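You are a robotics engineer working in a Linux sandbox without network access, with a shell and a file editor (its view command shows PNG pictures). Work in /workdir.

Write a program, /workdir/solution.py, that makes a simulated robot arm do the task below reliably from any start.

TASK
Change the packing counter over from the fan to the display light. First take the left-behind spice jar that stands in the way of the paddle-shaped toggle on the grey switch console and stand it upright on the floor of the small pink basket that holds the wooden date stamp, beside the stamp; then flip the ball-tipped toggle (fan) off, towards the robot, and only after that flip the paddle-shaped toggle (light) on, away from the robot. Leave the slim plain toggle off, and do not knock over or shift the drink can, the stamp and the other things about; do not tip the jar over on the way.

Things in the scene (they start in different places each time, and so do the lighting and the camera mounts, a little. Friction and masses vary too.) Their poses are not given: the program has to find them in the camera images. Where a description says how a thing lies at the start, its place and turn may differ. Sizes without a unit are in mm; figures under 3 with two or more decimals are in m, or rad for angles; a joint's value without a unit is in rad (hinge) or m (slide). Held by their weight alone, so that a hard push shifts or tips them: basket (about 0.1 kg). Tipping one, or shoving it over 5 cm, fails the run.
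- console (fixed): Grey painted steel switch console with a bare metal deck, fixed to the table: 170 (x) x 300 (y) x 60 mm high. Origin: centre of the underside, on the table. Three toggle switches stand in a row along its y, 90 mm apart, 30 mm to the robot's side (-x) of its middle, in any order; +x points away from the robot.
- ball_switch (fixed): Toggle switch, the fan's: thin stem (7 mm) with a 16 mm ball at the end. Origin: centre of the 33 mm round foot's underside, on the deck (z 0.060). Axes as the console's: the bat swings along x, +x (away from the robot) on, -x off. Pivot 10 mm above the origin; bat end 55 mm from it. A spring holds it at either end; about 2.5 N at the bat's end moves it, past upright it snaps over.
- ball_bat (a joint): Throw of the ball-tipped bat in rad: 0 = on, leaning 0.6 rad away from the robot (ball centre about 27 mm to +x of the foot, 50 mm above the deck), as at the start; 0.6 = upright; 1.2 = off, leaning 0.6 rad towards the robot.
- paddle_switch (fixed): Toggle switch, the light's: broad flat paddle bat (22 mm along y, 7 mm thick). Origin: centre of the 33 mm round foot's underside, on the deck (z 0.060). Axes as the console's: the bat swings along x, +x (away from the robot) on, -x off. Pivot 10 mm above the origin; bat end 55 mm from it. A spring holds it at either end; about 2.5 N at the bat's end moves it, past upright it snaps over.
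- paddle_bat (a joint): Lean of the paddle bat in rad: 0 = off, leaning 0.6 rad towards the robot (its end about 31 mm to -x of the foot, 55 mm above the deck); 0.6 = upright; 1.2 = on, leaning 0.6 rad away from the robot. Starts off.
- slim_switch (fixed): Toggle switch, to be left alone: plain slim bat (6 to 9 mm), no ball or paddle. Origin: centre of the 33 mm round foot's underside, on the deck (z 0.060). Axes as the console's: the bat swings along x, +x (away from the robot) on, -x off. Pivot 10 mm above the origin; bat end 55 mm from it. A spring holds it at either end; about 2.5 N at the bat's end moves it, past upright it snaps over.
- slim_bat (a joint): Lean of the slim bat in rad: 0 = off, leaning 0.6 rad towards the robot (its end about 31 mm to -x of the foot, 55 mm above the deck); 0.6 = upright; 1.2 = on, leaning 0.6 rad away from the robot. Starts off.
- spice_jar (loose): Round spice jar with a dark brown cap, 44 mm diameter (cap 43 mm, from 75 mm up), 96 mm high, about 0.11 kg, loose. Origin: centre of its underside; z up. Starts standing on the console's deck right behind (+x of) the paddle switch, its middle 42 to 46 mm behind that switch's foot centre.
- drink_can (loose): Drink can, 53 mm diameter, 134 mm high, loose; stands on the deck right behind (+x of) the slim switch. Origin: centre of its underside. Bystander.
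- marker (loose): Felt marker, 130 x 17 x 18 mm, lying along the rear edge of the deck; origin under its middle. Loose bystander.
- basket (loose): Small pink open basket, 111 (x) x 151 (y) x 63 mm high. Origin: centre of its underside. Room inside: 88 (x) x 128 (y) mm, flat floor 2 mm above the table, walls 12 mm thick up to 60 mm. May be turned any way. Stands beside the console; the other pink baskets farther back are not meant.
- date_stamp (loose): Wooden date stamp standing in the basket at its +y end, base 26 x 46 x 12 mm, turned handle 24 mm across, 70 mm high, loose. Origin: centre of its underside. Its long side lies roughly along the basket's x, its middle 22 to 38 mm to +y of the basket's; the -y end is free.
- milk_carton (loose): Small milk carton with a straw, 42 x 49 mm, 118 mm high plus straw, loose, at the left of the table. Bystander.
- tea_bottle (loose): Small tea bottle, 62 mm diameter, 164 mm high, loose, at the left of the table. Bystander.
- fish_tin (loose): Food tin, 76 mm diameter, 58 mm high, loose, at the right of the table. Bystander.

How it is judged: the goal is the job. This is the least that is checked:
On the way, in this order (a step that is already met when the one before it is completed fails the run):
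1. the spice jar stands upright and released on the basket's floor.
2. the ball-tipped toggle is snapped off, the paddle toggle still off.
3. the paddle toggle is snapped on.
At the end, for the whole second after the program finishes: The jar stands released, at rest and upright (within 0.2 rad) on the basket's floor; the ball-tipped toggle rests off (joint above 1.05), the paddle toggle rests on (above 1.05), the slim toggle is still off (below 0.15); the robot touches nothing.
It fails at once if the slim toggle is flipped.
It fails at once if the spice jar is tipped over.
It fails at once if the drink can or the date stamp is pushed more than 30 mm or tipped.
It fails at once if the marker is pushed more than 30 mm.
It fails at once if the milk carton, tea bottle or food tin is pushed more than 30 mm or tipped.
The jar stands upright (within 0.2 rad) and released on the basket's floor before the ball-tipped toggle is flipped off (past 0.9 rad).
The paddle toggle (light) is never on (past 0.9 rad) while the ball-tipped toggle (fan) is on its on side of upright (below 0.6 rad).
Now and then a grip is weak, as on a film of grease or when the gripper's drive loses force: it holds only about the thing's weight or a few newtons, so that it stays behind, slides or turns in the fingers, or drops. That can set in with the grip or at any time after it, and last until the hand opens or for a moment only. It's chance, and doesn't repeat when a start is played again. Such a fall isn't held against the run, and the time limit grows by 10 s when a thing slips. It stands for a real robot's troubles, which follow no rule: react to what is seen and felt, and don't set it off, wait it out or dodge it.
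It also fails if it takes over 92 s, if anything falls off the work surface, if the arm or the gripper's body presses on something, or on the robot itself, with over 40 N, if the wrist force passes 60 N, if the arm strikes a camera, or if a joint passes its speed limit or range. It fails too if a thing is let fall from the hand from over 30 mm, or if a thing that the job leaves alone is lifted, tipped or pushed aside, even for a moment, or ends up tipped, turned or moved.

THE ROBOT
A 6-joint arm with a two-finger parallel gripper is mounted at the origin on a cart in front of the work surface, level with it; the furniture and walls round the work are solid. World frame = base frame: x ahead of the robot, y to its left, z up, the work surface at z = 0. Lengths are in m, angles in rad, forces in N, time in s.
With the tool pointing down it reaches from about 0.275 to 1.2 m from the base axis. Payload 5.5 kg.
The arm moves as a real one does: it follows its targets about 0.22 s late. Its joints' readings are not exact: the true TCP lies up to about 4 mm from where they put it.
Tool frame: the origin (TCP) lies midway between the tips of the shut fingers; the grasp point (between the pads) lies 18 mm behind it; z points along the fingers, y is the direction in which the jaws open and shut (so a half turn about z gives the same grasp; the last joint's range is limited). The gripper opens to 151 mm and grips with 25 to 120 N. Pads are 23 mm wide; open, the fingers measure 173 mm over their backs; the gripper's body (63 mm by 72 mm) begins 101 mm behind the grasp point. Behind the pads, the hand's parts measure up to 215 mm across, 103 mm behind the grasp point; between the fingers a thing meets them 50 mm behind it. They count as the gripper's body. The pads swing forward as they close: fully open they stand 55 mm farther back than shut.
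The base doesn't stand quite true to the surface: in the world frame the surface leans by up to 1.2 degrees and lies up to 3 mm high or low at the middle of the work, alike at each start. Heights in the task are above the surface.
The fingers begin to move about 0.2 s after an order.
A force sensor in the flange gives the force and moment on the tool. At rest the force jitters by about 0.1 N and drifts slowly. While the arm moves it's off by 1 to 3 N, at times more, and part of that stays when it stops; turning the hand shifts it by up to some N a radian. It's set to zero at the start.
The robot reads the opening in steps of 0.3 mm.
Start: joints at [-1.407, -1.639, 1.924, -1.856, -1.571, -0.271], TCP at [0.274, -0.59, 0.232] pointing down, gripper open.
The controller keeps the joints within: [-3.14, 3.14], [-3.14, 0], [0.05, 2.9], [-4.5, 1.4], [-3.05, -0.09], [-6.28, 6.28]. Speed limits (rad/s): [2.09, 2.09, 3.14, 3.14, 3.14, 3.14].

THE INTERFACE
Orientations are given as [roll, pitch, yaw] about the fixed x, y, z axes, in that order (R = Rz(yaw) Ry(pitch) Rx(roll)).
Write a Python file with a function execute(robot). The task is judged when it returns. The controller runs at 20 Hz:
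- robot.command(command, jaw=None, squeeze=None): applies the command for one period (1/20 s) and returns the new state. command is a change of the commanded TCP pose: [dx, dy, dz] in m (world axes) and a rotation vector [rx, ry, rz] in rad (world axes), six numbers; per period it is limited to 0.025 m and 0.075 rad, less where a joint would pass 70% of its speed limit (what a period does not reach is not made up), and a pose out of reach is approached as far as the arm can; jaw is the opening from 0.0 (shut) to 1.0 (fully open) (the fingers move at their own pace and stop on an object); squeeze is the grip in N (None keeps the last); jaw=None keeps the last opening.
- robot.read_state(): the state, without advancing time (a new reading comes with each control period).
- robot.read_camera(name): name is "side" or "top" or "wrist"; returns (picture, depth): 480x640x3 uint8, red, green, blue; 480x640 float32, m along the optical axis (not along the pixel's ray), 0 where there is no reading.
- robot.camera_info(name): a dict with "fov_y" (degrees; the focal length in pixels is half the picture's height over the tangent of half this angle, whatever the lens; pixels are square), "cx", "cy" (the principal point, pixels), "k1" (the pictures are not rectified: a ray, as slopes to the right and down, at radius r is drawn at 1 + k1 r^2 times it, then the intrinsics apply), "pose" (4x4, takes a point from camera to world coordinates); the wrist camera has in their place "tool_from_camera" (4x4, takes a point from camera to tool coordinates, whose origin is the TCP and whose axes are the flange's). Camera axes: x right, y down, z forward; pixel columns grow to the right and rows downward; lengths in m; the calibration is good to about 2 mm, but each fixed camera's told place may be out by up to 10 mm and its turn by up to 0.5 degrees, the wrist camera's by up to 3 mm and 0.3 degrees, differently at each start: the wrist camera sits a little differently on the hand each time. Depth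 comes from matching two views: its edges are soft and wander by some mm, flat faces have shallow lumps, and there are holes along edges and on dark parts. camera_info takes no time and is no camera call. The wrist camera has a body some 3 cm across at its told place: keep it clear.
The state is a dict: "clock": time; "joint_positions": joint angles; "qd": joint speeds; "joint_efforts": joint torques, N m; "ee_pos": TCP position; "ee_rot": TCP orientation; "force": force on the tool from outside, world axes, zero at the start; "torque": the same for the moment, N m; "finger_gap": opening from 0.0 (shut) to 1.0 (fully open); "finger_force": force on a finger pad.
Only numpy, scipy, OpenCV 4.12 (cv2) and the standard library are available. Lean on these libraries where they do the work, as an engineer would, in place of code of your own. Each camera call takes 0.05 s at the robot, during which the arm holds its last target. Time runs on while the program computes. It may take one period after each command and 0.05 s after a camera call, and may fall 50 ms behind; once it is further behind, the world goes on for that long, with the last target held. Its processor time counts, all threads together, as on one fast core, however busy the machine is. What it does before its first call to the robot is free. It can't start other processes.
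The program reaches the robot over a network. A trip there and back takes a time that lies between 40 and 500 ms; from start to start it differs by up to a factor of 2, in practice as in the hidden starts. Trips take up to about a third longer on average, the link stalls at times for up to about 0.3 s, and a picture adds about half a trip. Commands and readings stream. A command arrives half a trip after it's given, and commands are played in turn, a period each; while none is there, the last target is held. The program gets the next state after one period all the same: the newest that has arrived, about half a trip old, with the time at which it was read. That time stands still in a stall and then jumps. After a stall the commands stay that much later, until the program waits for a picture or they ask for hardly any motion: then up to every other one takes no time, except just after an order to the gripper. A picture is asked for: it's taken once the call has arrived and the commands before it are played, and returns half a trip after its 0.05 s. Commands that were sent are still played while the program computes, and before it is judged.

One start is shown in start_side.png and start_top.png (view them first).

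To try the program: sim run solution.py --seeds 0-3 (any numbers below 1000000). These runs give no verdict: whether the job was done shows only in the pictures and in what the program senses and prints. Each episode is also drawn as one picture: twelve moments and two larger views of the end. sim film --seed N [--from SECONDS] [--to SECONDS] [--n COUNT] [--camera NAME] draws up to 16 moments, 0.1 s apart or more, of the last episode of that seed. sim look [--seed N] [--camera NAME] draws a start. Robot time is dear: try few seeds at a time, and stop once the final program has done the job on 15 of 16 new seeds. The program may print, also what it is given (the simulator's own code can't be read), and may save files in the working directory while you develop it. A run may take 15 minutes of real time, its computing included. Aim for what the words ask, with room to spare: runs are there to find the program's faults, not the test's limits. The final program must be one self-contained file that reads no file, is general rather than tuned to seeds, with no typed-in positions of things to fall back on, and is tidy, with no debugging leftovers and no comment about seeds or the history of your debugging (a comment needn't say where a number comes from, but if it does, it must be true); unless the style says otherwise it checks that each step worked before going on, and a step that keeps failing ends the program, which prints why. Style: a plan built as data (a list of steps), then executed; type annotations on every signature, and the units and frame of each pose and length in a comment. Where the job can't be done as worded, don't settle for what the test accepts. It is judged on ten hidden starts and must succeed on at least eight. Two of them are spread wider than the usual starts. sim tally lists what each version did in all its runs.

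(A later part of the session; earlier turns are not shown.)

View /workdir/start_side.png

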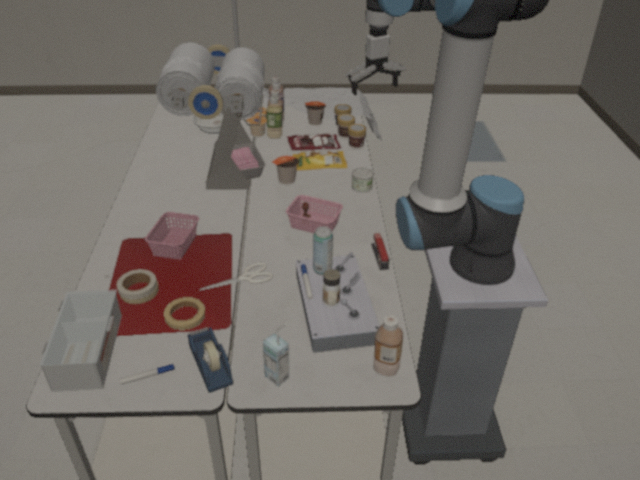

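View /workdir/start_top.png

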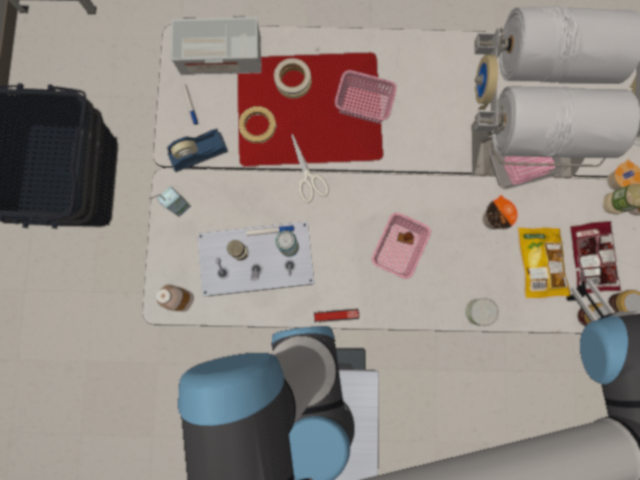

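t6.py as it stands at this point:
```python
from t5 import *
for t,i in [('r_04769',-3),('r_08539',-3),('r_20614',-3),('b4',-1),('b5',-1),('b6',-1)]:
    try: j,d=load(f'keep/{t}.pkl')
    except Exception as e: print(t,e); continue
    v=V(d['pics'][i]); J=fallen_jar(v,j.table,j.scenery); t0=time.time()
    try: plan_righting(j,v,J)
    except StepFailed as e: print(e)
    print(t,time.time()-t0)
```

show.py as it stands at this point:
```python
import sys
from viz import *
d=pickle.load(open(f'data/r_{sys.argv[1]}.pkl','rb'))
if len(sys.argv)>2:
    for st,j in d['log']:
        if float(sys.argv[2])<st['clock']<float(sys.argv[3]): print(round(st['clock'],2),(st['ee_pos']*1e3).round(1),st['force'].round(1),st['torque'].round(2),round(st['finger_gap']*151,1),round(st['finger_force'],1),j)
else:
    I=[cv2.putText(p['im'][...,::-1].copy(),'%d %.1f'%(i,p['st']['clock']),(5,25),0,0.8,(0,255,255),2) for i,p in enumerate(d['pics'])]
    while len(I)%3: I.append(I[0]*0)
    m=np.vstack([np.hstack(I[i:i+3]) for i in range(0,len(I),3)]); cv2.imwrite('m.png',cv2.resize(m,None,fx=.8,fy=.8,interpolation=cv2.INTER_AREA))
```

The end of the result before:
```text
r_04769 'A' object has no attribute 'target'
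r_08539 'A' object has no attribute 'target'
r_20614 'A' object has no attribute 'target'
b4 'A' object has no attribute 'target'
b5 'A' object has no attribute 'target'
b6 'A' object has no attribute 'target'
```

```bash
cd /workdir; sed -i 's/^S.travel=/A.set_jaws=A.order_jaws; S.rise_to=S.travel=/' t5.py; python3 t6.py | grep -v -e ^ba -e ^deck
```

```text
grips [267, 377, 325, 164, 139, 231, 142, 68, 202]
right [ 0.48 -0.08] 0.3 1.7215926535897932
r_04769 0.9484598636627197
grips [2, 237, 0, 0, 0, 0, 0, 0, 0]
right [ 0.5  -0.04] 0.0 2.061670381914191
r_08539 1.1731786727905273
grips [2, 0, 377, 413, 0, 1306, 1502, 677, 2351]
right [ 0.62 -0.04] 0.0 2.0644609446786344
r_20614 0.14693522453308105
grips [240, 527, 157, 29, 58, 136, 91, 2, 188]
right [ 0.5  -0.08] 0.3 1.7215926535897932
b4 0.09797263145446777
Traceback (most recent call last):
  File "/workdir/t6.py", line 6, in <module>
    try: plan_righting(j,v,J)
         ~~~~~~~~~~~~~^^^^^^^
  File "/workdir/solution.py", line 717, in plan_righting
    grip = choose_fallen_grip(job, view, jar)
  File "/workdir/solution.py", line 698, in choose_fallen_grip
    points = obstacles(job, view, jar)
  File "/workdir/solution.py", line 685, in obstacles
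    return points[off_jar(to_local(jar, points)) > 0.005]
                          ~~~~~~~~^^^^^^^^^^^^^
  File "/workdir/solution.py", line 89, in to_local
    return (np.asarray(points) - pose[:3, 3]) @ pose[:3, :3]
                                 ~~~~^^^^^^^
TypeError: 'NoneType' object is not subscriptable
```

```bash
cd /workdir; wc -l solution.py; grep -c '^def ' solution.py; grep '^def ' solution.py | cut -d'(' -f1 | sort | uniq -d; cat solution.py wrap.txt drop.txt > devdrop.py; sim run devdrop.py --seeds 4-6 | grep -v -e '^    bat' -e inhand -e '^    deck'
```

```text
948 solution.py
55
seed 4: ran (37.08 s, 2.4 s of it while the program computed)
  peaks (forces smoothed over 0.04 s; joint_speed as a share of its limit): {'wrist_N': 4.64, 'joint_speed': 0.4}
  printed:
      0.0 s  done: survey the counter
    basket 0.7851783037185669 [ 0.007 -0.017] 0.06981317007977318 -0.03793781578362682 [ 0.         -0.01953109  0.002     ]
      3.2 s  done: measure the basket
      6.3 s  done: measure the console
      9.7 s  done: locate the jar
     13.7 s  done: pick up the jar
    route 0.05 [0.48613076 0.34237754 0.07502087] [0.57 0.21] [ 0.4412815  -0.18358433  0.00334949]
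    DROP 18.3333 [ 0.48079826 -0.07190491  0.16391967]
    Trying again to stand the jar in the basket: could not carry the jar: the jar has slipped out of the fingers
    Trying again to search for the jar: the jar is nowhere in sight
    Stopped: could not search for the jar: the jar is nowhere in sight
    log 04769
seed 5: stopped at 92.01 s: out of time (92.01 s, 2.85 s of it while the program computed)
  peaks (forces smoothed over 0.04 s; joint_speed as a share of its limit): {'wrist_N': 15.09, 'joint_speed': 0.58}
  printed:
      0.0 s  done: survey the counter
    basket 0.7962780594825745 [ 0.005 -0.007] -0.06981317007977318 -0.027631877349325377 [ 0.         -0.02468406  0.002     ]
      4.6 s  done: measure the basket
      7.7 s  done: measure the console
     11.4 s  done: locate the jar
     15.7 s  done: pick up the jar
    route 0.05 [ 0.45388726 -0.3580225   0.07423235] [ 0.57 -0.33] [ 4.65935935e-01  1.95029559e-01 -7.61469707e-05]
    DROP 19.5 [ 0.55233458 -0.16176823  0.16796939]
    Trying again to stand the jar in the basket: could not carry the jar: the jar has slipped out of the fingers
    grips [0, 0, 0, 0, 0, 0, 0, 0, 0]
    right [ 0.52 -0.04] 0.0 2.0512883727623636
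     24.5 s  done: search for the jar
     33.1 s  done: pick up the fallen jar
     51.9 s  done: stand the fallen jar up
    basket 0.7953239679336548 [0.001 0.001] 0.06981317007977318 0.028501276898000097 [ 0.         -0.02424936  0.002     ]
     55.4 s  done: measure the basket again
     58.4 s  done: locate the jar
     62.7 s  done: pick up the jar
    route 0.05 [ 0.52153305 -0.04474203  0.01315043] [0.49266547 0.07403582] [ 4.63797900e-01  1.92813673e-01 -5.41358925e-05]
     67.4 s  done: carry the jar
    placed [ 4.63797900e-01  1.92813673e-01 -5.41358925e-05] [ 4.64096741e-01  1.93294647e-01 -8.26937688e-05]
     75.2 s  done: set the jar down
     75.2 s  done: stand the jar in the basket
     85.6 s  done: switch the fan off
seed 6: stopped at 92.01 s: out of time (92.01 s, 2.61 s of it while the program computed)
  peaks (forces smoothed over 0.04 s; joint_speed as a share of its limit): {'wrist_N': 24.92, 'joint_speed': 0.56}
  printed:
      0.0 s  done: survey the counter
    basket 0.8007746934890747 [-0.005  0.005] -0.03490658503988659 0.031097068496443878 [ 0.         -0.02295147  0.002     ]
      3.9 s  done: measure the basket
      6.6 s  done: measure the console
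     10.0 s  done: locate the jar
     14.1 s  done: pick up the jar
    route 0.05 [0.49756217 0.05768001 0.07411108] [ 0.51204257 -0.06341143] [ 0.52652296 -0.18450286  0.00285494]
    DROP 16.4833 [ 0.51610556 -0.06164463  0.17231301]
    Trying again to stand the jar in the basket: could not carry the jar: the jar has slipped out of the fingers
    grips [0, 0, 0, 0, 0, 0, 0, 0, 1]
    right [ 0.38 -0.08] 0.6 2.061819760862207
     22.3 s  done: search for the jar
     29.1 s  done: pick up the fallen jar
     50.5 s  done: stand the fallen jar up
    basket 0.8069019317626953 [-0.001  0.001] 0.03490658503988659 0.03046897154315017 [ 0.         -0.02326551  0.002     ]
     53.8 s  done: measure the basket again
     56.7 s  done: locate the jar
     60.7 s  done: pick up the jar
    route 0.05 [ 0.38170685 -0.08251401  0.01493204] [ 0.4543709 -0.133251 ] [ 0.52703495 -0.18398799  0.00280267]
     65.8 s  done: carry the jar
    placed [ 0.52703495 -0.18398799  0.00280267] [ 0.52774457 -0.18392159  0.00255905]
     73.7 s  done: set the jar down
     73.7 s  done: stand the jar in the basket
     85.5 s  done: switch the fan off
seed 4 drawn, picture: /workdir/pics/film_30_4.png
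seed 5 drawn, picture: /workdir/pics/film_30_5.png
seed 6 drawn, picture: /workdir/pics/film_30_6.png
3 run
```

```bash
cd /workdir; python3 show.py 04769; sim film --seed 6 --from 28 --to 51 --n 16 --camera side; cat solution.py
```

View /workdir/m.png

```text
picture: /workdir/pics/part_2_6.png
"""Move the spice jar into the stamp's basket, switch the fan off, then the light on.

Lengths are in m, angles in rad, forces in N, times in s. A pose is a 4x4 matrix that takes
points from the thing's frame to the world frame. The frames:
  world    the robot's base: x ahead, y left, z up
  tool     origin at the TCP, z along the fingers, jaws along y, wrist camera on the +x side
  deck     origin in the middle of the console's deck, x away from the robot, z up
  basket   origin in the middle of its underside, stamp towards +y, z up
"""
from __future__ import annotations

from dataclasses import dataclass, field
from functools import lru_cache
from typing import Any, Callable, Sequence

import cv2
import numpy as np
from scipy.optimize import least_squares
from scipy.spatial import cKDTree
from scipy.spatial.transform import Rotation

Array = np.ndarray

# The robot.
PERIOD = 0.05              # s
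JAW_SPAN = 0.151           # m, full opening
SQUEEZE = 40.0             # N
FAST, CARRY, NEAR, PUSH = 0.35, 0.18, 0.10, 0.05    # m/s, peak speeds of the TCP
TURN_RATE = 1.2            # rad/s, peak
BUMP_FORCE = 18.0          # N, change of force that stops a guarded move
TOUCH_FORCE = 3.0          # N, change of force that counts as touching down

# The things (m).
WORK_AREA = ((0.25, 0.78), (-0.55, 0.60))           # world x and y ranges that are searched
SCENERY_SPACE = ((0.29, 1.2), (-0.7, 0.7), (0.015, 0.6))   # table frame: where obstacles count
DECK_SIZE, DECK_HEIGHT = (0.170, 0.300), 0.060
SWITCH_X, SWITCH_YS = -0.030, (-0.090, 0.0, 0.090)  # deck frame, centres of the feet
BAT_PIVOT, BAT_LENGTH, BAT_LEAN = 0.010, 0.055, 0.6  # above the deck; from the pivot; rad
JAR_RADIUS, JAR_HEIGHT = 0.022, 0.096
CAN_HEIGHT = 0.134
BASKET_SIZE, BASKET_HEIGHT, BASKET_FLOOR = (0.111, 0.151), 0.061, 0.002
BASKET_END = -0.064        # basket y of the inner wall at the free end
STAMP_HALF_WIDTH = 0.013   # along basket y

# How the job is done (m).
SAFE_HEIGHT = 0.24         # TCP above the table, clear of everything on it
VIEW_HEIGHT = 0.27         # TCP above the table for an overview
GRIP_DEPTH = 0.040         # TCP below the jar's top
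CARRY_HEIGHT = 0.115       # jar's underside above the table
CARRY_BERTH = 0.050        # jar's axis from anything taller than LOW_THINGS
LOW_THINGS = 0.090
APPROACH_GAP, RELEASE_GAP = 0.072, 0.060
MAX_LEAN = 1.42            # rad, of the hand from pointing down
SWING_HEIGHT = 0.30        # TCP above the table while a fallen jar is turned upright
# TCP while pushing a bat: (along the push from the switch's foot, above the deck). It rises with
# the bat's end, as friction would lock a level push.
PUSH_PATH = ((-0.056, 0.025), (-0.030, 0.043), (-0.003, 0.049))


class StepFailed(Exception):
    """A step did not work; the message says why."""


# ---------------------------------------------------------------- geometry

def make_pose(position: Sequence[float], rotation: Rotation) -> Array:
    """Pose from a position (m) and a rotation."""
    pose = np.eye(4)
    pose[:3, :3], pose[:3, 3] = rotation.as_matrix(), position
    return pose


def rotation_of(pose: Array) -> Rotation:
    return Rotation.from_matrix(pose[:3, :3])


def yaw_of(pose: Array) -> float:
    """Heading (rad, world) of the pose's x axis."""
    return float(np.arctan2(pose[1, 0], pose[0, 0]))


def to_world(pose: Array, points: Any) -> Array:
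    """Points (m) from the pose's frame to its parent frame."""
    return np.asarray(points) @ pose[:3, :3].T + pose[:3, 3]


def to_local(pose: Array, points: Any) -> Array:
    """Points (m) from the parent frame to the pose's frame."""
    return (np.asarray(points) - pose[:3, 3]) @ pose[:3, :3]


def swing(source: Array, target: Array) -> Rotation:
    """The least rotation that takes one direction to another."""
    return Rotation.align_vectors([target], [source])[0]


def shifted(pose: Array, offset: Sequence[float]) -> Array:
    """The pose moved by an offset (m, world)."""
    return make_pose(pose[:3, 3] + offset, rotation_of(pose))


def pointing_down(frame: Array, position: Sequence[float], yaw: float) -> Array:
    """Tool pose (world) along the frame's -z, at a position (m) and yaw (rad) in that frame."""
    return frame @ make_pose(position, Rotation.from_euler("xyz", [np.pi, 0.0, yaw]))


def nearest_half_turn(yaw: float, wanted: float) -> float:
    """The yaw plus the number of half turns that brings it nearest to the wanted one (rad)."""
    return yaw + np.pi * round((wanted - yaw) / np.pi)


def inside(points: Array, *ranges: tuple[float, float]) -> Array:
    """Mask of the points whose leading coordinates lie in the given ranges (m)."""
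    mask = np.ones(len(points), bool)
    for axis, (low, high) in enumerate(ranges):
        mask &= (points[:, axis] > low) & (points[:, axis] < high)
    return mask


# ---------------------------------------------------------------- vision

@dataclass
class View:
    points: Array    # (n, 3) m, world: the depth readings
    colours: Array   # (n, 3) red, green, blue of those readings
    picture: Array   # (480, 640, 3) red, green, blue
    rays: Array      # (480, 640, 3) direction of each pixel, camera frame
    camera: Array    # pose of the camera, world


@lru_cache(maxsize=None)
def pixel_rays(fov_y: float, cx: float, cy: float, k1: float) -> Array:
    """Undistorted ray of each pixel, (480, 640, 3), camera frame, z = 1."""
    focal = 240.0 / np.tan(np.radians(fov_y) / 2)
    matrix = np.array([[focal, 0, cx], [0, focal, cy], [0, 0, 1]])
    x, y = cv2.initInverseRectificationMap(matrix, np.array([k1, 0, 0, 0]), None, np.eye(3),
                                           (640, 480), cv2.CV_32FC1)
    return np.dstack([x, y, np.ones_like(x)])


def make_view(picture: Array, depth: Array, info: dict[str, Any], camera: Array,
              max_jump: float) -> View:
    """Point cloud from a camera's pose, without pixels where depth jumps by over max_jump (m)."""
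    rays = pixel_rays(info["fov_y"], info["cx"], info["cy"], info["k1"])
    kernel = np.ones((3, 3), np.uint8)
    jump = cv2.dilate(depth, kernel) - cv2.erode(np.where(depth > 0, depth, np.inf), kernel)
    good = (depth > 0) & (jump < max_jump)
    points = to_world(camera, rays[good] * depth[good, None])
    return View(points, picture[good], picture, rays, camera)


def fit_plane(points: Array, tolerance: float) -> Array:
    """Frame on the near-level plane that most points lie within the tolerance (m) of."""
    if len(points) < 50:
        raise StepFailed("too few depth readings on a surface")
    points = points[::max(1, len(points) // 3000)]
    terms = np.c_[points[:, :2], np.ones(len(points))]
    plane = np.array([0.0, 0.0, np.median(points[:, 2])])
    for band in (4, 2, 1, 1):
        near = np.abs(terms @ plane - points[:, 2]) < band * tolerance
        plane = np.linalg.lstsq(terms[near], points[near, 2], rcond=None)[0]
    normal = np.array([-plane[0], -plane[1], 1.0])
    return make_pose([0.0, 0.0, plane[2]], swing(np.array([0.0, 0.0, 1.0]), normal))


def find_outline(points: Array, size: tuple[float, float], yaws: Array,
                 area: Sequence[tuple[float, float]], cell: float) -> tuple[Array, float]:
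    """Planar pose of the rectangle that the points fill best, and the match from 0 to 1.

    Points (m), yaws (rad), the searched area (m) and the result share one frame; cell (m) is
    the size of the search grid.
    """
    edges = [np.arange(low, high, cell) for low, high in area]
    filled = np.float32(np.histogram2d(points[:, 0], points[:, 1], edges)[0] > 0)
    filled = cv2.morphologyEx(filled, cv2.MORPH_CLOSE, np.ones((5, 5)))
    margin = 0.012
    half = int((np.hypot(*size) / 2 + margin) / cell)
    gx, gy = np.mgrid[-half:half + 1, -half:half + 1] * cell
    best = (-np.inf, np.eye(4))
    for yaw in yaws:
        x, y = gx * np.cos(yaw) + gy * np.sin(yaw), gy * np.cos(yaw) - gx * np.sin(yaw)
        beyond = np.maximum(np.abs(x) - size[0] / 2, np.abs(y) - size[1] / 2)
        template = np.clip(-2 * beyond / cell, -1, 1) * np.clip((margin - beyond) / cell, 0, 1)
        template = np.float32(template / template[template > 0].sum())
        score = cv2.filter2D(filled, -1, template, borderType=cv2.BORDER_CONSTANT)
        _, top, _, (column, row) = cv2.minMaxLoc(score)
        if top > best[0]:
            centre = [edges[0][row] + cell / 2, edges[1][column] + cell / 2, 0.0]
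            best = (top, make_pose(centre, Rotation.from_euler("z", yaw)))
    return best[1], best[0]


def pink_silhouette(view: View, table: Array) -> Array:
    """The pink pixels, cast on the height of the basket's rim (m, in a frame on the table)."""
    camera = np.linalg.inv(table) @ view.camera
    colours = cv2.blur(view.picture, (3, 3)).astype(np.float32)
    white = np.median(colours[::8, ::8].reshape(-1, 3) + 1, axis=0)
    red, green, blue = np.moveaxis(colours / white, 2, 0)
    pink = (red > 1.13 * green) & (red < 2.2 * green) & (blue > 0.95 * green) & (green > 0.3)
    rays = view.rays[pink] @ camera[:3, :3].T
    return camera[:3, 3] + rays * (BASKET_HEIGHT - camera[2, 3]) / rays[:, 2:]


def blobs(points: Array, cell: float = 0.003) -> list[Array]:
    """The points (m) in groups that hang together when seen from above, on a grid of cells (m)."""
    if len(points) == 0:
        return []
    rows, columns = ((points[:, :2] - points[:, :2].min(axis=0)) / cell).astype(int).T
    grid = np.zeros((rows.max() + 1, columns.max() + 1), np.uint8)
    grid[rows, columns] = 1
    labels = cv2.connectedComponents(grid)[1][rows, columns]
    return [points[labels == label] for label in np.flatnonzero(np.bincount(labels) > 100)]


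def disc_centre(points: Array, radius: float) -> Array | None:
    """Centre (m, the points' frame) of a level disc of about this radius (m), if there is one."""
    if len(points) < 100:
        return None
    for _ in range(2):
        middle = np.median(points, axis=0)
        points = points[(np.linalg.norm(points - middle, axis=1) < 1.5 * radius)
                        & (np.abs(points[:, 2] - middle[2]) < 0.003)]
        if len(points) < 100:
            return None
    centre, seen = cv2.minEnclosingCircle(np.float32(points[:, :2] * 1e3))
    if abs(seen / 1e3 - radius) > 0.004:
        return None
    return np.array([centre[0] / 1e3, centre[1] / 1e3, np.median(points[:, 2])])


def standing_jar(view: View, table: Array, near: Array, reach: float) -> Array | None:
    """Underside (m, table frame) of the upright jar within reach (m) of a place in that frame."""
    points = to_local(table, view.points)
    points = points[np.linalg.norm(points[:, :2] - near[:2], axis=1) < reach + JAR_RADIUS]
    found = []
    for floor in (0.0, DECK_HEIGHT):
        for blob in blobs(points[np.abs(points[:, 2] - floor - JAR_HEIGHT) < 0.007]):
            cap = disc_centre(blob, JAR_RADIUS)
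            if cap is None:
                continue
            over = np.linalg.norm(points[:, :2] - cap[:2], axis=1) < JAR_RADIUS - 0.004
            rise = points[over, 2] - cap[2]
            if np.mean(np.abs(rise[rise < 0.04]) < 0.0025) > 0.9:     # higher up is the hand
                found.append(cap - [0.0, 0.0, JAR_HEIGHT])
    return min(found, key=lambda jar: np.linalg.norm(jar[:2] - near[:2]), default=None)


def jar_in_hand(view: View, tool: Array) -> Array:
    """Pose (tool frame) of the held jar, from its cap: origin under it, z up its axis."""
    points = to_local(tool, view.points)
    points = points[inside(points, (-0.045, 0.045), (-0.016, 0.016), (-0.062, 0.0))]
    if len(points) < 300:
        raise StepFailed("the jar is not to be seen in the hand")
    points = points[::max(1, len(points) // 1500)]
    best = points[:0]
    for lean in np.arange(-0.7, 0.71, 0.05):       # it can only turn about the jaws' axis
        levels = points @ [np.sin(lean), 0.0, -np.cos(lean)]
        counts, edges = np.histogram(levels, np.arange(-0.04, 0.08, 0.001))
        level = edges[np.argmax(np.convolve(counts, np.ones(3), "same"))] + 0.0005
        flat = points[np.abs(levels - level) < 0.0015]
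        best = max(best, flat, key=len)
    lean = float(np.arctan(np.polyfit(best[:, 0], best[:, 2], 1)[0]))
    frame = make_pose(best.mean(axis=0), Rotation.from_euler("y", np.pi - lean))
    low, high = np.percentile(to_local(frame, best)[:, 0], [1, 99])
    if not 1.4 * JAR_RADIUS < high - low < 2.4 * JAR_RADIUS:
        raise StepFailed("the jar's cap is not to be seen in the hand")
    underside = to_world(frame, [(low + high) / 2, 0.0, -JAR_HEIGHT]) * [1, 0, 1]
    print('inhand', underside.round(4), round(lean,3), round(high-low,4), len(best))
    return make_pose(underside, Rotation.from_euler("y", np.pi - lean * (abs(lean) > 0.06)))


def off_jar(points: Array) -> Array:
    """Signed distance (m) from the jar's surface of points (m, jar frame)."""
    beyond = np.c_[np.hypot(points[:, 0], points[:, 1]) - JAR_RADIUS,
                   np.abs(points[:, 2] - JAR_HEIGHT / 2) - JAR_HEIGHT / 2]
    return np.linalg.norm(np.maximum(beyond, 0), axis=1) + np.minimum(beyond.max(axis=1), 0)


def newcomers(points: Array, scenery: Array, cell: float = 0.004) -> Array:
    """Mask of the points that stand out above the scenery (all m, table frame)."""
    def cells(of: Array) -> tuple[Array, ...]:
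        return tuple(np.clip((of[:, :2] + [0.0, 0.8]) / cell, 0, 399).astype(int).T)

    heights = np.zeros((400, 400), np.float32)
    np.maximum.at(heights, cells(scenery), scenery[:, 2].astype(np.float32))
    return points[:, 2] > cv2.dilate(heights, np.ones((3, 3)))[cells(points)] + 0.014


def fallen_jar(view: View, table: Array, scenery: Array) -> Array | None:
    """Pose (table frame) of the lying or leaning jar: origin in its underside, z to the cap."""
    points = to_local(table, view.points)
    keep = inside(points, *WORK_AREA, (0.008, DECK_HEIGHT + JAR_HEIGHT + 0.01))
    points, brightness = points[keep], view.colours[keep].mean(axis=1)
    new = points[newcomers(points, to_local(table, scenery))]

    def jar_pose(values: Array) -> Array:
        """From the jar's middle (m), its heading and its lean from upright (rad)."""
        rotation = Rotation.from_euler("ZY", values[3:])
        return make_pose(values[:3] - rotation.apply([0, 0, JAR_HEIGHT / 2]), rotation)

    for blob in sorted(blobs(new), key=len, reverse=True)[:3]:
        blob = blob[::max(1, len(blob) // 400)]
        middle = blob.mean(axis=0)
        axis = np.linalg.svd(blob - middle, full_matrices=False)[2][0]
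        start = np.r_[middle - [0, 0, 0.015], np.arctan2(axis[1], axis[0]), np.arccos(axis[2])]
        fit = least_squares(lambda values: off_jar(to_local(jar_pose(values), blob)), start,
                            loss="soft_l1", f_scale=0.002, x_scale=[1, 1, 1, 30, 30], max_nfev=30)
        jar = jar_pose(fit.x)
        local = to_local(jar, points)
        on_jar = np.abs(off_jar(local)) < 0.003
        if np.mean(np.abs(fit.fun) < 0.003) < 0.75 or on_jar.sum() < 800:
< truncated lines 313-622 >
...[:2]):
        distances = tree.query(point + shares * (vias - point), distance_upper_bound=CARRY_BERTH)[0]
        berth = np.minimum(berth, distances.min(axis=0) + CARRY_BERTH - min(CARRY_BERTH, distances[0, 0]))
        length += np.linalg.norm(vias - point, axis=1)
    best = np.argmin(length + 50 * (CARRY_BERTH - berth))
    print('route', berth[best], start, vias[best], end)
    return [np.array([*point, CARRY_HEIGHT]) for point in (start[:2], vias[best], end[:2])]


def jar_held(job: Job) -> bool:
    return job.arm.holding


def jar_upright(job: Job) -> bool:
    return job.righting is None


def jar_in_basket(job: Job) -> bool:
    """Whether the jar was last seen standing on the basket's floor."""
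    x, y, z = to_local(job.basket, to_world(job.table, job.jar))
    return (jar_upright(job) and not jar_held(job)
            and abs(x) < 0.03 and abs(y) < 0.05 and abs(z - BASKET_FLOOR) < 0.005)


def table_yaw(job: Job, pose: Array) -> float:
    """Yaw (rad, table frame) of a pose (world)."""
    return yaw_of(np.linalg.inv(job.table) @ pose)


def across(job: Job, frame: Array) -> float:
    """The hand's yaw (rad, table frame) that has the jaws open along a frame's x."""
    return nearest_half_turn(table_yaw(job, frame) + np.pi / 2, -np.pi / 2)


def holding_at(held: Array, underside: Array, yaw: float) -> Array:
    """Tool pose that has the jar upright at a place (m), the hand at a yaw (rad); table frame.

    held is the jar's pose in the tool frame.
    """
    return make_pose(underside, Rotation.from_euler("z", yaw + np.pi)) @ np.linalg.inv(held)


def hand_hits(tool: Array, points: Array, gap: float) -> int:
    """How many points (m) lie in or close to the hand, at a tool pose in their frame and a gap (m)."""
    pads, knuckles, links = gap / 2 + np.array([0.013, 0.027, 0.037])
    boxes = [((-0.016, 0.016), (-pads, pads), (-0.035, -0.003)),       # m, tool frame
             ((-0.020, 0.020), (-knuckles, knuckles), (-0.05, -0.035)),
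             ((-0.026, 0.026), (-links, links), (-0.13, -0.05)),
             ((-0.050, 0.050), (-0.050, 0.050), (-0.28, -0.13)),       # gripper's body
             ((0.040, 0.125), (-0.050, 0.025), (-0.26, -0.19)),        # camera
             ((-0.070, 0.070), (-0.090, 0.090), (-0.58, -0.28)),       # wrist
             ((0.070, 0.250), (-0.250, 0.250), (-0.60, -0.35))]        # forearm's end
    points = to_local(tool, points)
    return sum(int(inside(points, *box).sum()) for box in boxes)


def obstacles(job: Job, view: View, jar: Array) -> Array:
    """Points (m) of the things round the jar, which is given by its pose; all in the table frame.

    The console's known shape is added, weighted to count about as much as what is seen.
    """
    console = to_world(job.deck, console_points(job.switch_y["ball"]))
    points = to_local(job.table, np.vstack([view.points, np.repeat(console, 15, axis=0)]))
    points = points[(points[:, 2] > 0.008) & (points[:, 2] < SAFE_HEIGHT - 0.02)]
    return points[off_jar(to_local(jar, points)) > 0.005]


def choose_grip_yaw(job: Job, points: Array) -> float:
    """The yaw (rad) with most room round the standing jar, among obstacles (m); table frame."""
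    points = points[np.linalg.norm(points[:, :2] - job.jar[:2], axis=1) < 0.1]
    grip, usual = job.jar + [0.0, 0.0, JAR_HEIGHT - GRIP_DEPTH], across(job, job.deck)
    return min(usual + np.radians(np.arange(-75, 91, 15)), key=lambda yaw: 40 * abs(yaw - usual)
               + hand_hits(pointing_down(np.eye(4), grip, yaw), points, APPROACH_GAP))


def choose_fallen_grip(job: Job, view: View, jar: Array) -> Array:
    """Tool pose with room to grip the fallen jar, leaning towards its cap (poses in table frame)."""
    points = obstacles(job, view, jar)
    points = points[np.linalg.norm(points[:, :2] - jar[:2, 3], axis=1) < 0.25]
    heading, lean = np.arctan2(jar[1, 2], jar[0, 2]), np.arccos(jar[2, 2])
    options = []
    for tilt in np.minimum([0.5, 0.25, 0.0], lean):
        rotation = Rotation.from_euler("xyz", [np.pi, tilt, heading])
        for along in (0.060, 0.070, 0.050):        # m from the jar's underside
            tool = make_pose(to_world(jar, [0, 0, along]) + rotation.apply([0, 0, 0.016]), rotation)
            hits = hand_hits(tool, points, RELEASE_GAP)
            options.append((hits, 60 * (lean - tilt) + 1000 * abs(along - 0.060), tool))
    hits, _, tool = min(options, key=lambda option: option[0] + option[1])
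    print('grips', [o[0] for o in options])
    if hits > 80:
        raise StepFailed("there is no room for the fingers round the fallen jar")
    return tool


def plan_righting(job: Job, view: View, jar: Array) -> Righting:
    """Choose the grip on the fallen jar (pose, table frame) and a free spot to stand it on."""
    grip = choose_fallen_grip(job, view, jar)
    x, _, z = to_local(grip, jar[:3, 3])
    axis = jar[:3, 2] @ grip[:3, :3]
    # The hand leans by MAX_LEAN at most; the jar rights itself from the little that may be left.
    pitch = max(np.arctan2(axis[0], axis[2]) % (2 * np.pi), np.pi - MAX_LEAN)
    held = make_pose([x, 0.0, z], Rotation.from_euler("y", pitch))

    seen = to_local(job.table, view.points[::5])
    seen = seen[(seen[:, 2] < SAFE_HEIGHT - 0.02) & (off_jar(to_local(jar, seen)) > 0.008)]
    level = np.abs(seen[:, 2] - np.median(seen[np.abs(seen[:, 2]) < 0.01, 2])) < 0.004
    scenery = to_local(job.table, job.scenery)
    spots = np.mgrid[0.36:0.68:0.02, -0.4:0.45:0.02].reshape(2, -1).T
    room = cKDTree(np.vstack([seen[~level], scenery])[:, :2]).query(spots)[0]
    spots = spots[(room > JAR_RADIUS + 0.02) & (cKDTree(seen[level, :2]).query(spots)[0] < 0.005)]
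    scenery = np.vstack([scenery[::3], seen[seen[:, 2] > 0.015][::3]])
    for spot in sorted(spots, key=lambda spot: np.linalg.norm(spot - jar[:2, 3]))[:80:2]:
        for turn in (0.0, -0.3, 0.3, -0.6, 0.6):
            yaw = np.arctan2(spot[1], spot[0]) - np.pi + turn      # leaning off the robot
            tool = holding_at(held, np.append(spot, 0.0), yaw)
            if not any(hand_hits(shifted(tool, [0, 0, rise]), scenery, APPROACH_GAP) > 2
                       for rise in (0.0, 0.1, 0.2)):
                print('right', spot, turn, pitch)
                return Righting(grip, held, np.append(spot, 0.0), yaw)
    raise StepFailed("there is no room to stand the fallen jar up")


def pick_up_fallen_jar(job: Job) -> None:
    """Grip the fallen jar across its body."""
    arm, grip = job.arm, job.table @ job.righting.grip
    arm.order_jaws(RELEASE_GAP)
    travel(job, shifted(grip, -0.075 * grip[:3, 2]))
    arm.set_jaws(RELEASE_GAP)
    arm.move(grip, NEAR, guarded=True)
    arm.grip()
    job.held = job.righting.held


def stand_jar_up(job: Job) -> None:
    """Turn the jar upright high over its spot and stand it there; locate_jar sees if it stands."""
    arm, spot, yaw = job.arm, job.righting.spot, job.righting.yaw
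    level = pointing_down(job.table, [spot[0], spot[1], SWING_HEIGHT], yaw)
    travel(job, level, SWING_HEIGHT)
    arm.move(job.table @ holding_at(job.held, spot + [0, 0, 0.21], yaw), FAST)
    arm.move(job.table @ holding_at(job.held, spot + [0, 0, 0.025], yaw), CARRY, guarded=True)
    release_at(job, spot, yaw, 0.012)
    job.righting = None
    rise_to(job, SWING_HEIGHT)
    arm.move(level, FAST)


def locate_jar(job: Job) -> None:
    """Hover over the jar and measure where it stands."""
    arm = job.arm
    arm.order_jaws(APPROACH_GAP)
    travel(job, pointing_down(job.table, job.jar + [0, 0, JAR_HEIGHT + 0.06], job.grip_yaw))
    jar = standing_jar(arm.look(), job.table, job.jar, 0.02)
    if jar is None:
        raise StepFailed("the jar is not standing where it was expected")
    job.jar = jar


def release_at(job: Job, spot: Array, yaw: float, doubt: float = 0.002) -> None:
    """Feel the jar down on a spot just below it, let go and rise.

    Spot (m) and yaw (rad) are in the table frame; doubt (m) is how far off its height may be.
    """
    arm = job.arm
    arm.move(job.table @ holding_at(job.held, spot + [0, 0, doubt], yaw), PUSH, guarded=True)
    arm.touch_down(2.5 * doubt, max(0.001, doubt / 5))
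    arm.set_jaws(RELEASE_GAP)
    job.jar = spot
    arm.move(shifted(arm.target, [0, 0, 0.1]), CARRY)


def pick_up_jar(job: Job) -> None:
    """Grip the jar and lift it a little; if the grip proves weak, put it back."""
    arm = job.arm
    hang = JAR_HEIGHT - GRIP_DEPTH
    grip = pointing_down(job.table, job.jar + [0, 0, hang], job.grip_yaw)
    arm.set_jaws(APPROACH_GAP)
    arm.move(grip, NEAR, guarded=True)
    arm.grip()
    arm.move(shifted(grip, [0, 0, 0.015]), NEAR)
    job.held = jar_in_hand(arm.look(), arm.pose())
    if job.held[2, 3] > hang + 0.005 or arm.state["finger_force"] < SQUEEZE / 3:
        release_at(job, job.jar, job.grip_yaw)
        raise StepFailed("the grip on the jar is weak")


def carry_jar(job: Job) -> None:
    """Carry the jar round the tall things to above its place, and see how it sits in the hand."""
    arm = job.arm
    start = to_local(job.table, (arm.target @ job.held)[:3, 3])
    lifted, via, end = plan_route(job, start, to_local(job.table, to_world(job.basket, job.spot)))
    yaw = table_yaw(job, arm.target)
    arm.glide(job.table @ holding_at(job.held, lifted, yaw), NEAR)
    arm.glide(job.table @ holding_at(job.held, via, yaw), CARRY)
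    arm.move(job.table @ holding_at(job.held, end, across(job, job.basket)), CARRY)
    job.held = jar_in_hand(arm.look(), arm.pose())


def set_jar_down(job: Job) -> None:
    """Lower the jar to the basket's floor, release it, and see that it stands there."""
    arm = job.arm
    spot, yaw = to_local(job.table, to_world(job.basket, job.spot)), across(job, job.basket)
    arm.move(job.table @ holding_at(job.held, spot + [0, 0, 0.020], yaw), NEAR, guarded=True)
    job.held = jar_in_hand(arm.look(), arm.pose())
    release_at(job, spot, yaw)
    jar = standing_jar(arm.look(), job.table, spot, 0.03)
    print('placed', spot, jar)
    if jar is None:
        raise StepFailed("the jar is not standing where it was released")
    job.jar = jar
    if not jar_in_basket(job):
        raise StepFailed("the jar is not on the basket's floor")


def search_for_jar(job: Job) -> None:
    """Look for the jar below the hand, then round the basket and the console."""
    job.arm.set_jaws(RELEASE_GAP)
    for pose in (job.arm.pose(), job.basket, job.deck):
        place = to_local(job.table, pose[:3, 3])
        view = overview(job, place)
        jar = standing_jar(view, job.table, place, 0.3)
        if jar is not None:
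            job.basket_known &= bool(np.linalg.norm(jar - job.jar) < 0.01)
            job.jar, job.righting = jar, None
            job.grip_yaw = choose_grip_yaw(
                job, obstacles(job, view, make_pose(jar, Rotation.identity())))
            return
        jar = fallen_jar(view, job.table, job.scenery)
        if jar is not None:
            job.basket_known = False
            job.righting = plan_righting(job, view, jar)
            job.jar = job.righting.spot
            job.grip_yaw = choose_grip_yaw(job, obstacles(job, view, jar))
            return
    raise StepFailed("the jar is nowhere in sight")


def see_toggles(job: Job) -> View:
    """A wrist view of all three toggles, past the shut fingers."""
    travel(job, pointing_down(job.deck, [-0.07, 0.0, SAFE_HEIGHT - DECK_HEIGHT], 0.0))
    return job.arm.look()


def flip(job: Job, name: str, on: bool) -> None:
    """Push a bat past upright with the side of the shut fingers, and see that it snapped over."""
    arm, y = job.arm, job.switch_y[name]
    way = 1.0 if on else -1.0

    def at(along: float, height: float) -> Array:
        """Tool pose (world), along the push from the foot and above the deck (m)."""
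        return pointing_down(job.deck, [SWITCH_X + way * along, y, height], 0.0)

    start, middle, end = PUSH_PATH
    arm.order_jaws(0.0)
    travel(job, at(start[0], 0.09))
    arm.set_jaws(0.0)
    arm.move(at(*start), NEAR, guarded=True)
    arm.glide(at(*middle), PUSH, arm.state["force"])
    arm.move(at(*end), PUSH, guarded=True)
    if bat_is_on(see_toggles(job), job.deck, y) != on:
        raise StepFailed(f"the {name} toggle has not snapped over")


def check_toggles(job: Job) -> None:
    """See that the light is on and the other two toggles are off."""
    view = see_toggles(job)
    for name, y in job.switch_y.items():
        if bat_is_on(view, job.deck, y) != (name == "paddle"):
            raise StepFailed(f"the {name} toggle stands the wrong way")


# ---------------------------------------------------------------- the plan

@dataclass(frozen=True)
class Step:
    name: str
    action: Callable[..., None]                     # does and checks the step, or raises StepFailed
    arguments: tuple[Any, ...] = ()
    tries: int = 1
    skip_if: Callable[[Job], bool] | None = None
    recovery: Sequence[Step] = ()                   # run between one try and the next


def run_steps(job: Job, steps: Sequence[Step]) -> None:
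    """Run the steps in turn; raises StepFailed when one has used up its tries."""
    for step in steps:
        for tries_left in reversed(range(step.tries)):
            if step.skip_if is not None and step.skip_if(job):
                break
            try:
                step.action(job, *step.arguments)
            except StepFailed as why:
                if tries_left == 0:
                    raise StepFailed(f"could not {step.name}: {why}") from why
                print(f"Trying again to {step.name}: {why}")
                run_steps(job, step.recovery)
            else:
                print(f"{job.arm.state['clock']:5.1f} s  done: {step.name}")
                break


MOVE_JAR = [
    Step("pick up the fallen jar", pick_up_fallen_jar,
         skip_if=lambda job: jar_upright(job) or jar_held(job)),
    Step("stand the fallen jar up", stand_jar_up, skip_if=jar_upright),
    Step("measure the basket again", measure_basket, skip_if=lambda job: job.basket_known),
    Step("locate the jar", locate_jar, skip_if=jar_held),
    Step("pick up the jar", pick_up_jar, skip_if=jar_held),
    Step("carry the jar", carry_jar),
    Step("set the jar down", set_jar_down),
]

PLAN = [
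    Step("survey the counter", survey, tries=2),
    Step("measure the basket", measure_basket, tries=2),
    Step("measure the console", measure_console, tries=2),
    Step("stand the jar in the basket", run_steps, (MOVE_JAR,), tries=4, skip_if=jar_in_basket,
         recovery=[Step("search for the jar", search_for_jar, tries=2, skip_if=jar_held)]),
    Step("switch the fan off", flip, ("ball", False), tries=3),
    Step("switch the light on", flip, ("paddle", True), tries=3),
    Step("check the toggles", check_toggles, tries=2),
]


def execute(robot: Any) -> None:
    try:
        run_steps(Job(Arm(robot)), PLAN)
    except StepFailed as why:
        print(f"Stopped: {why}")
```

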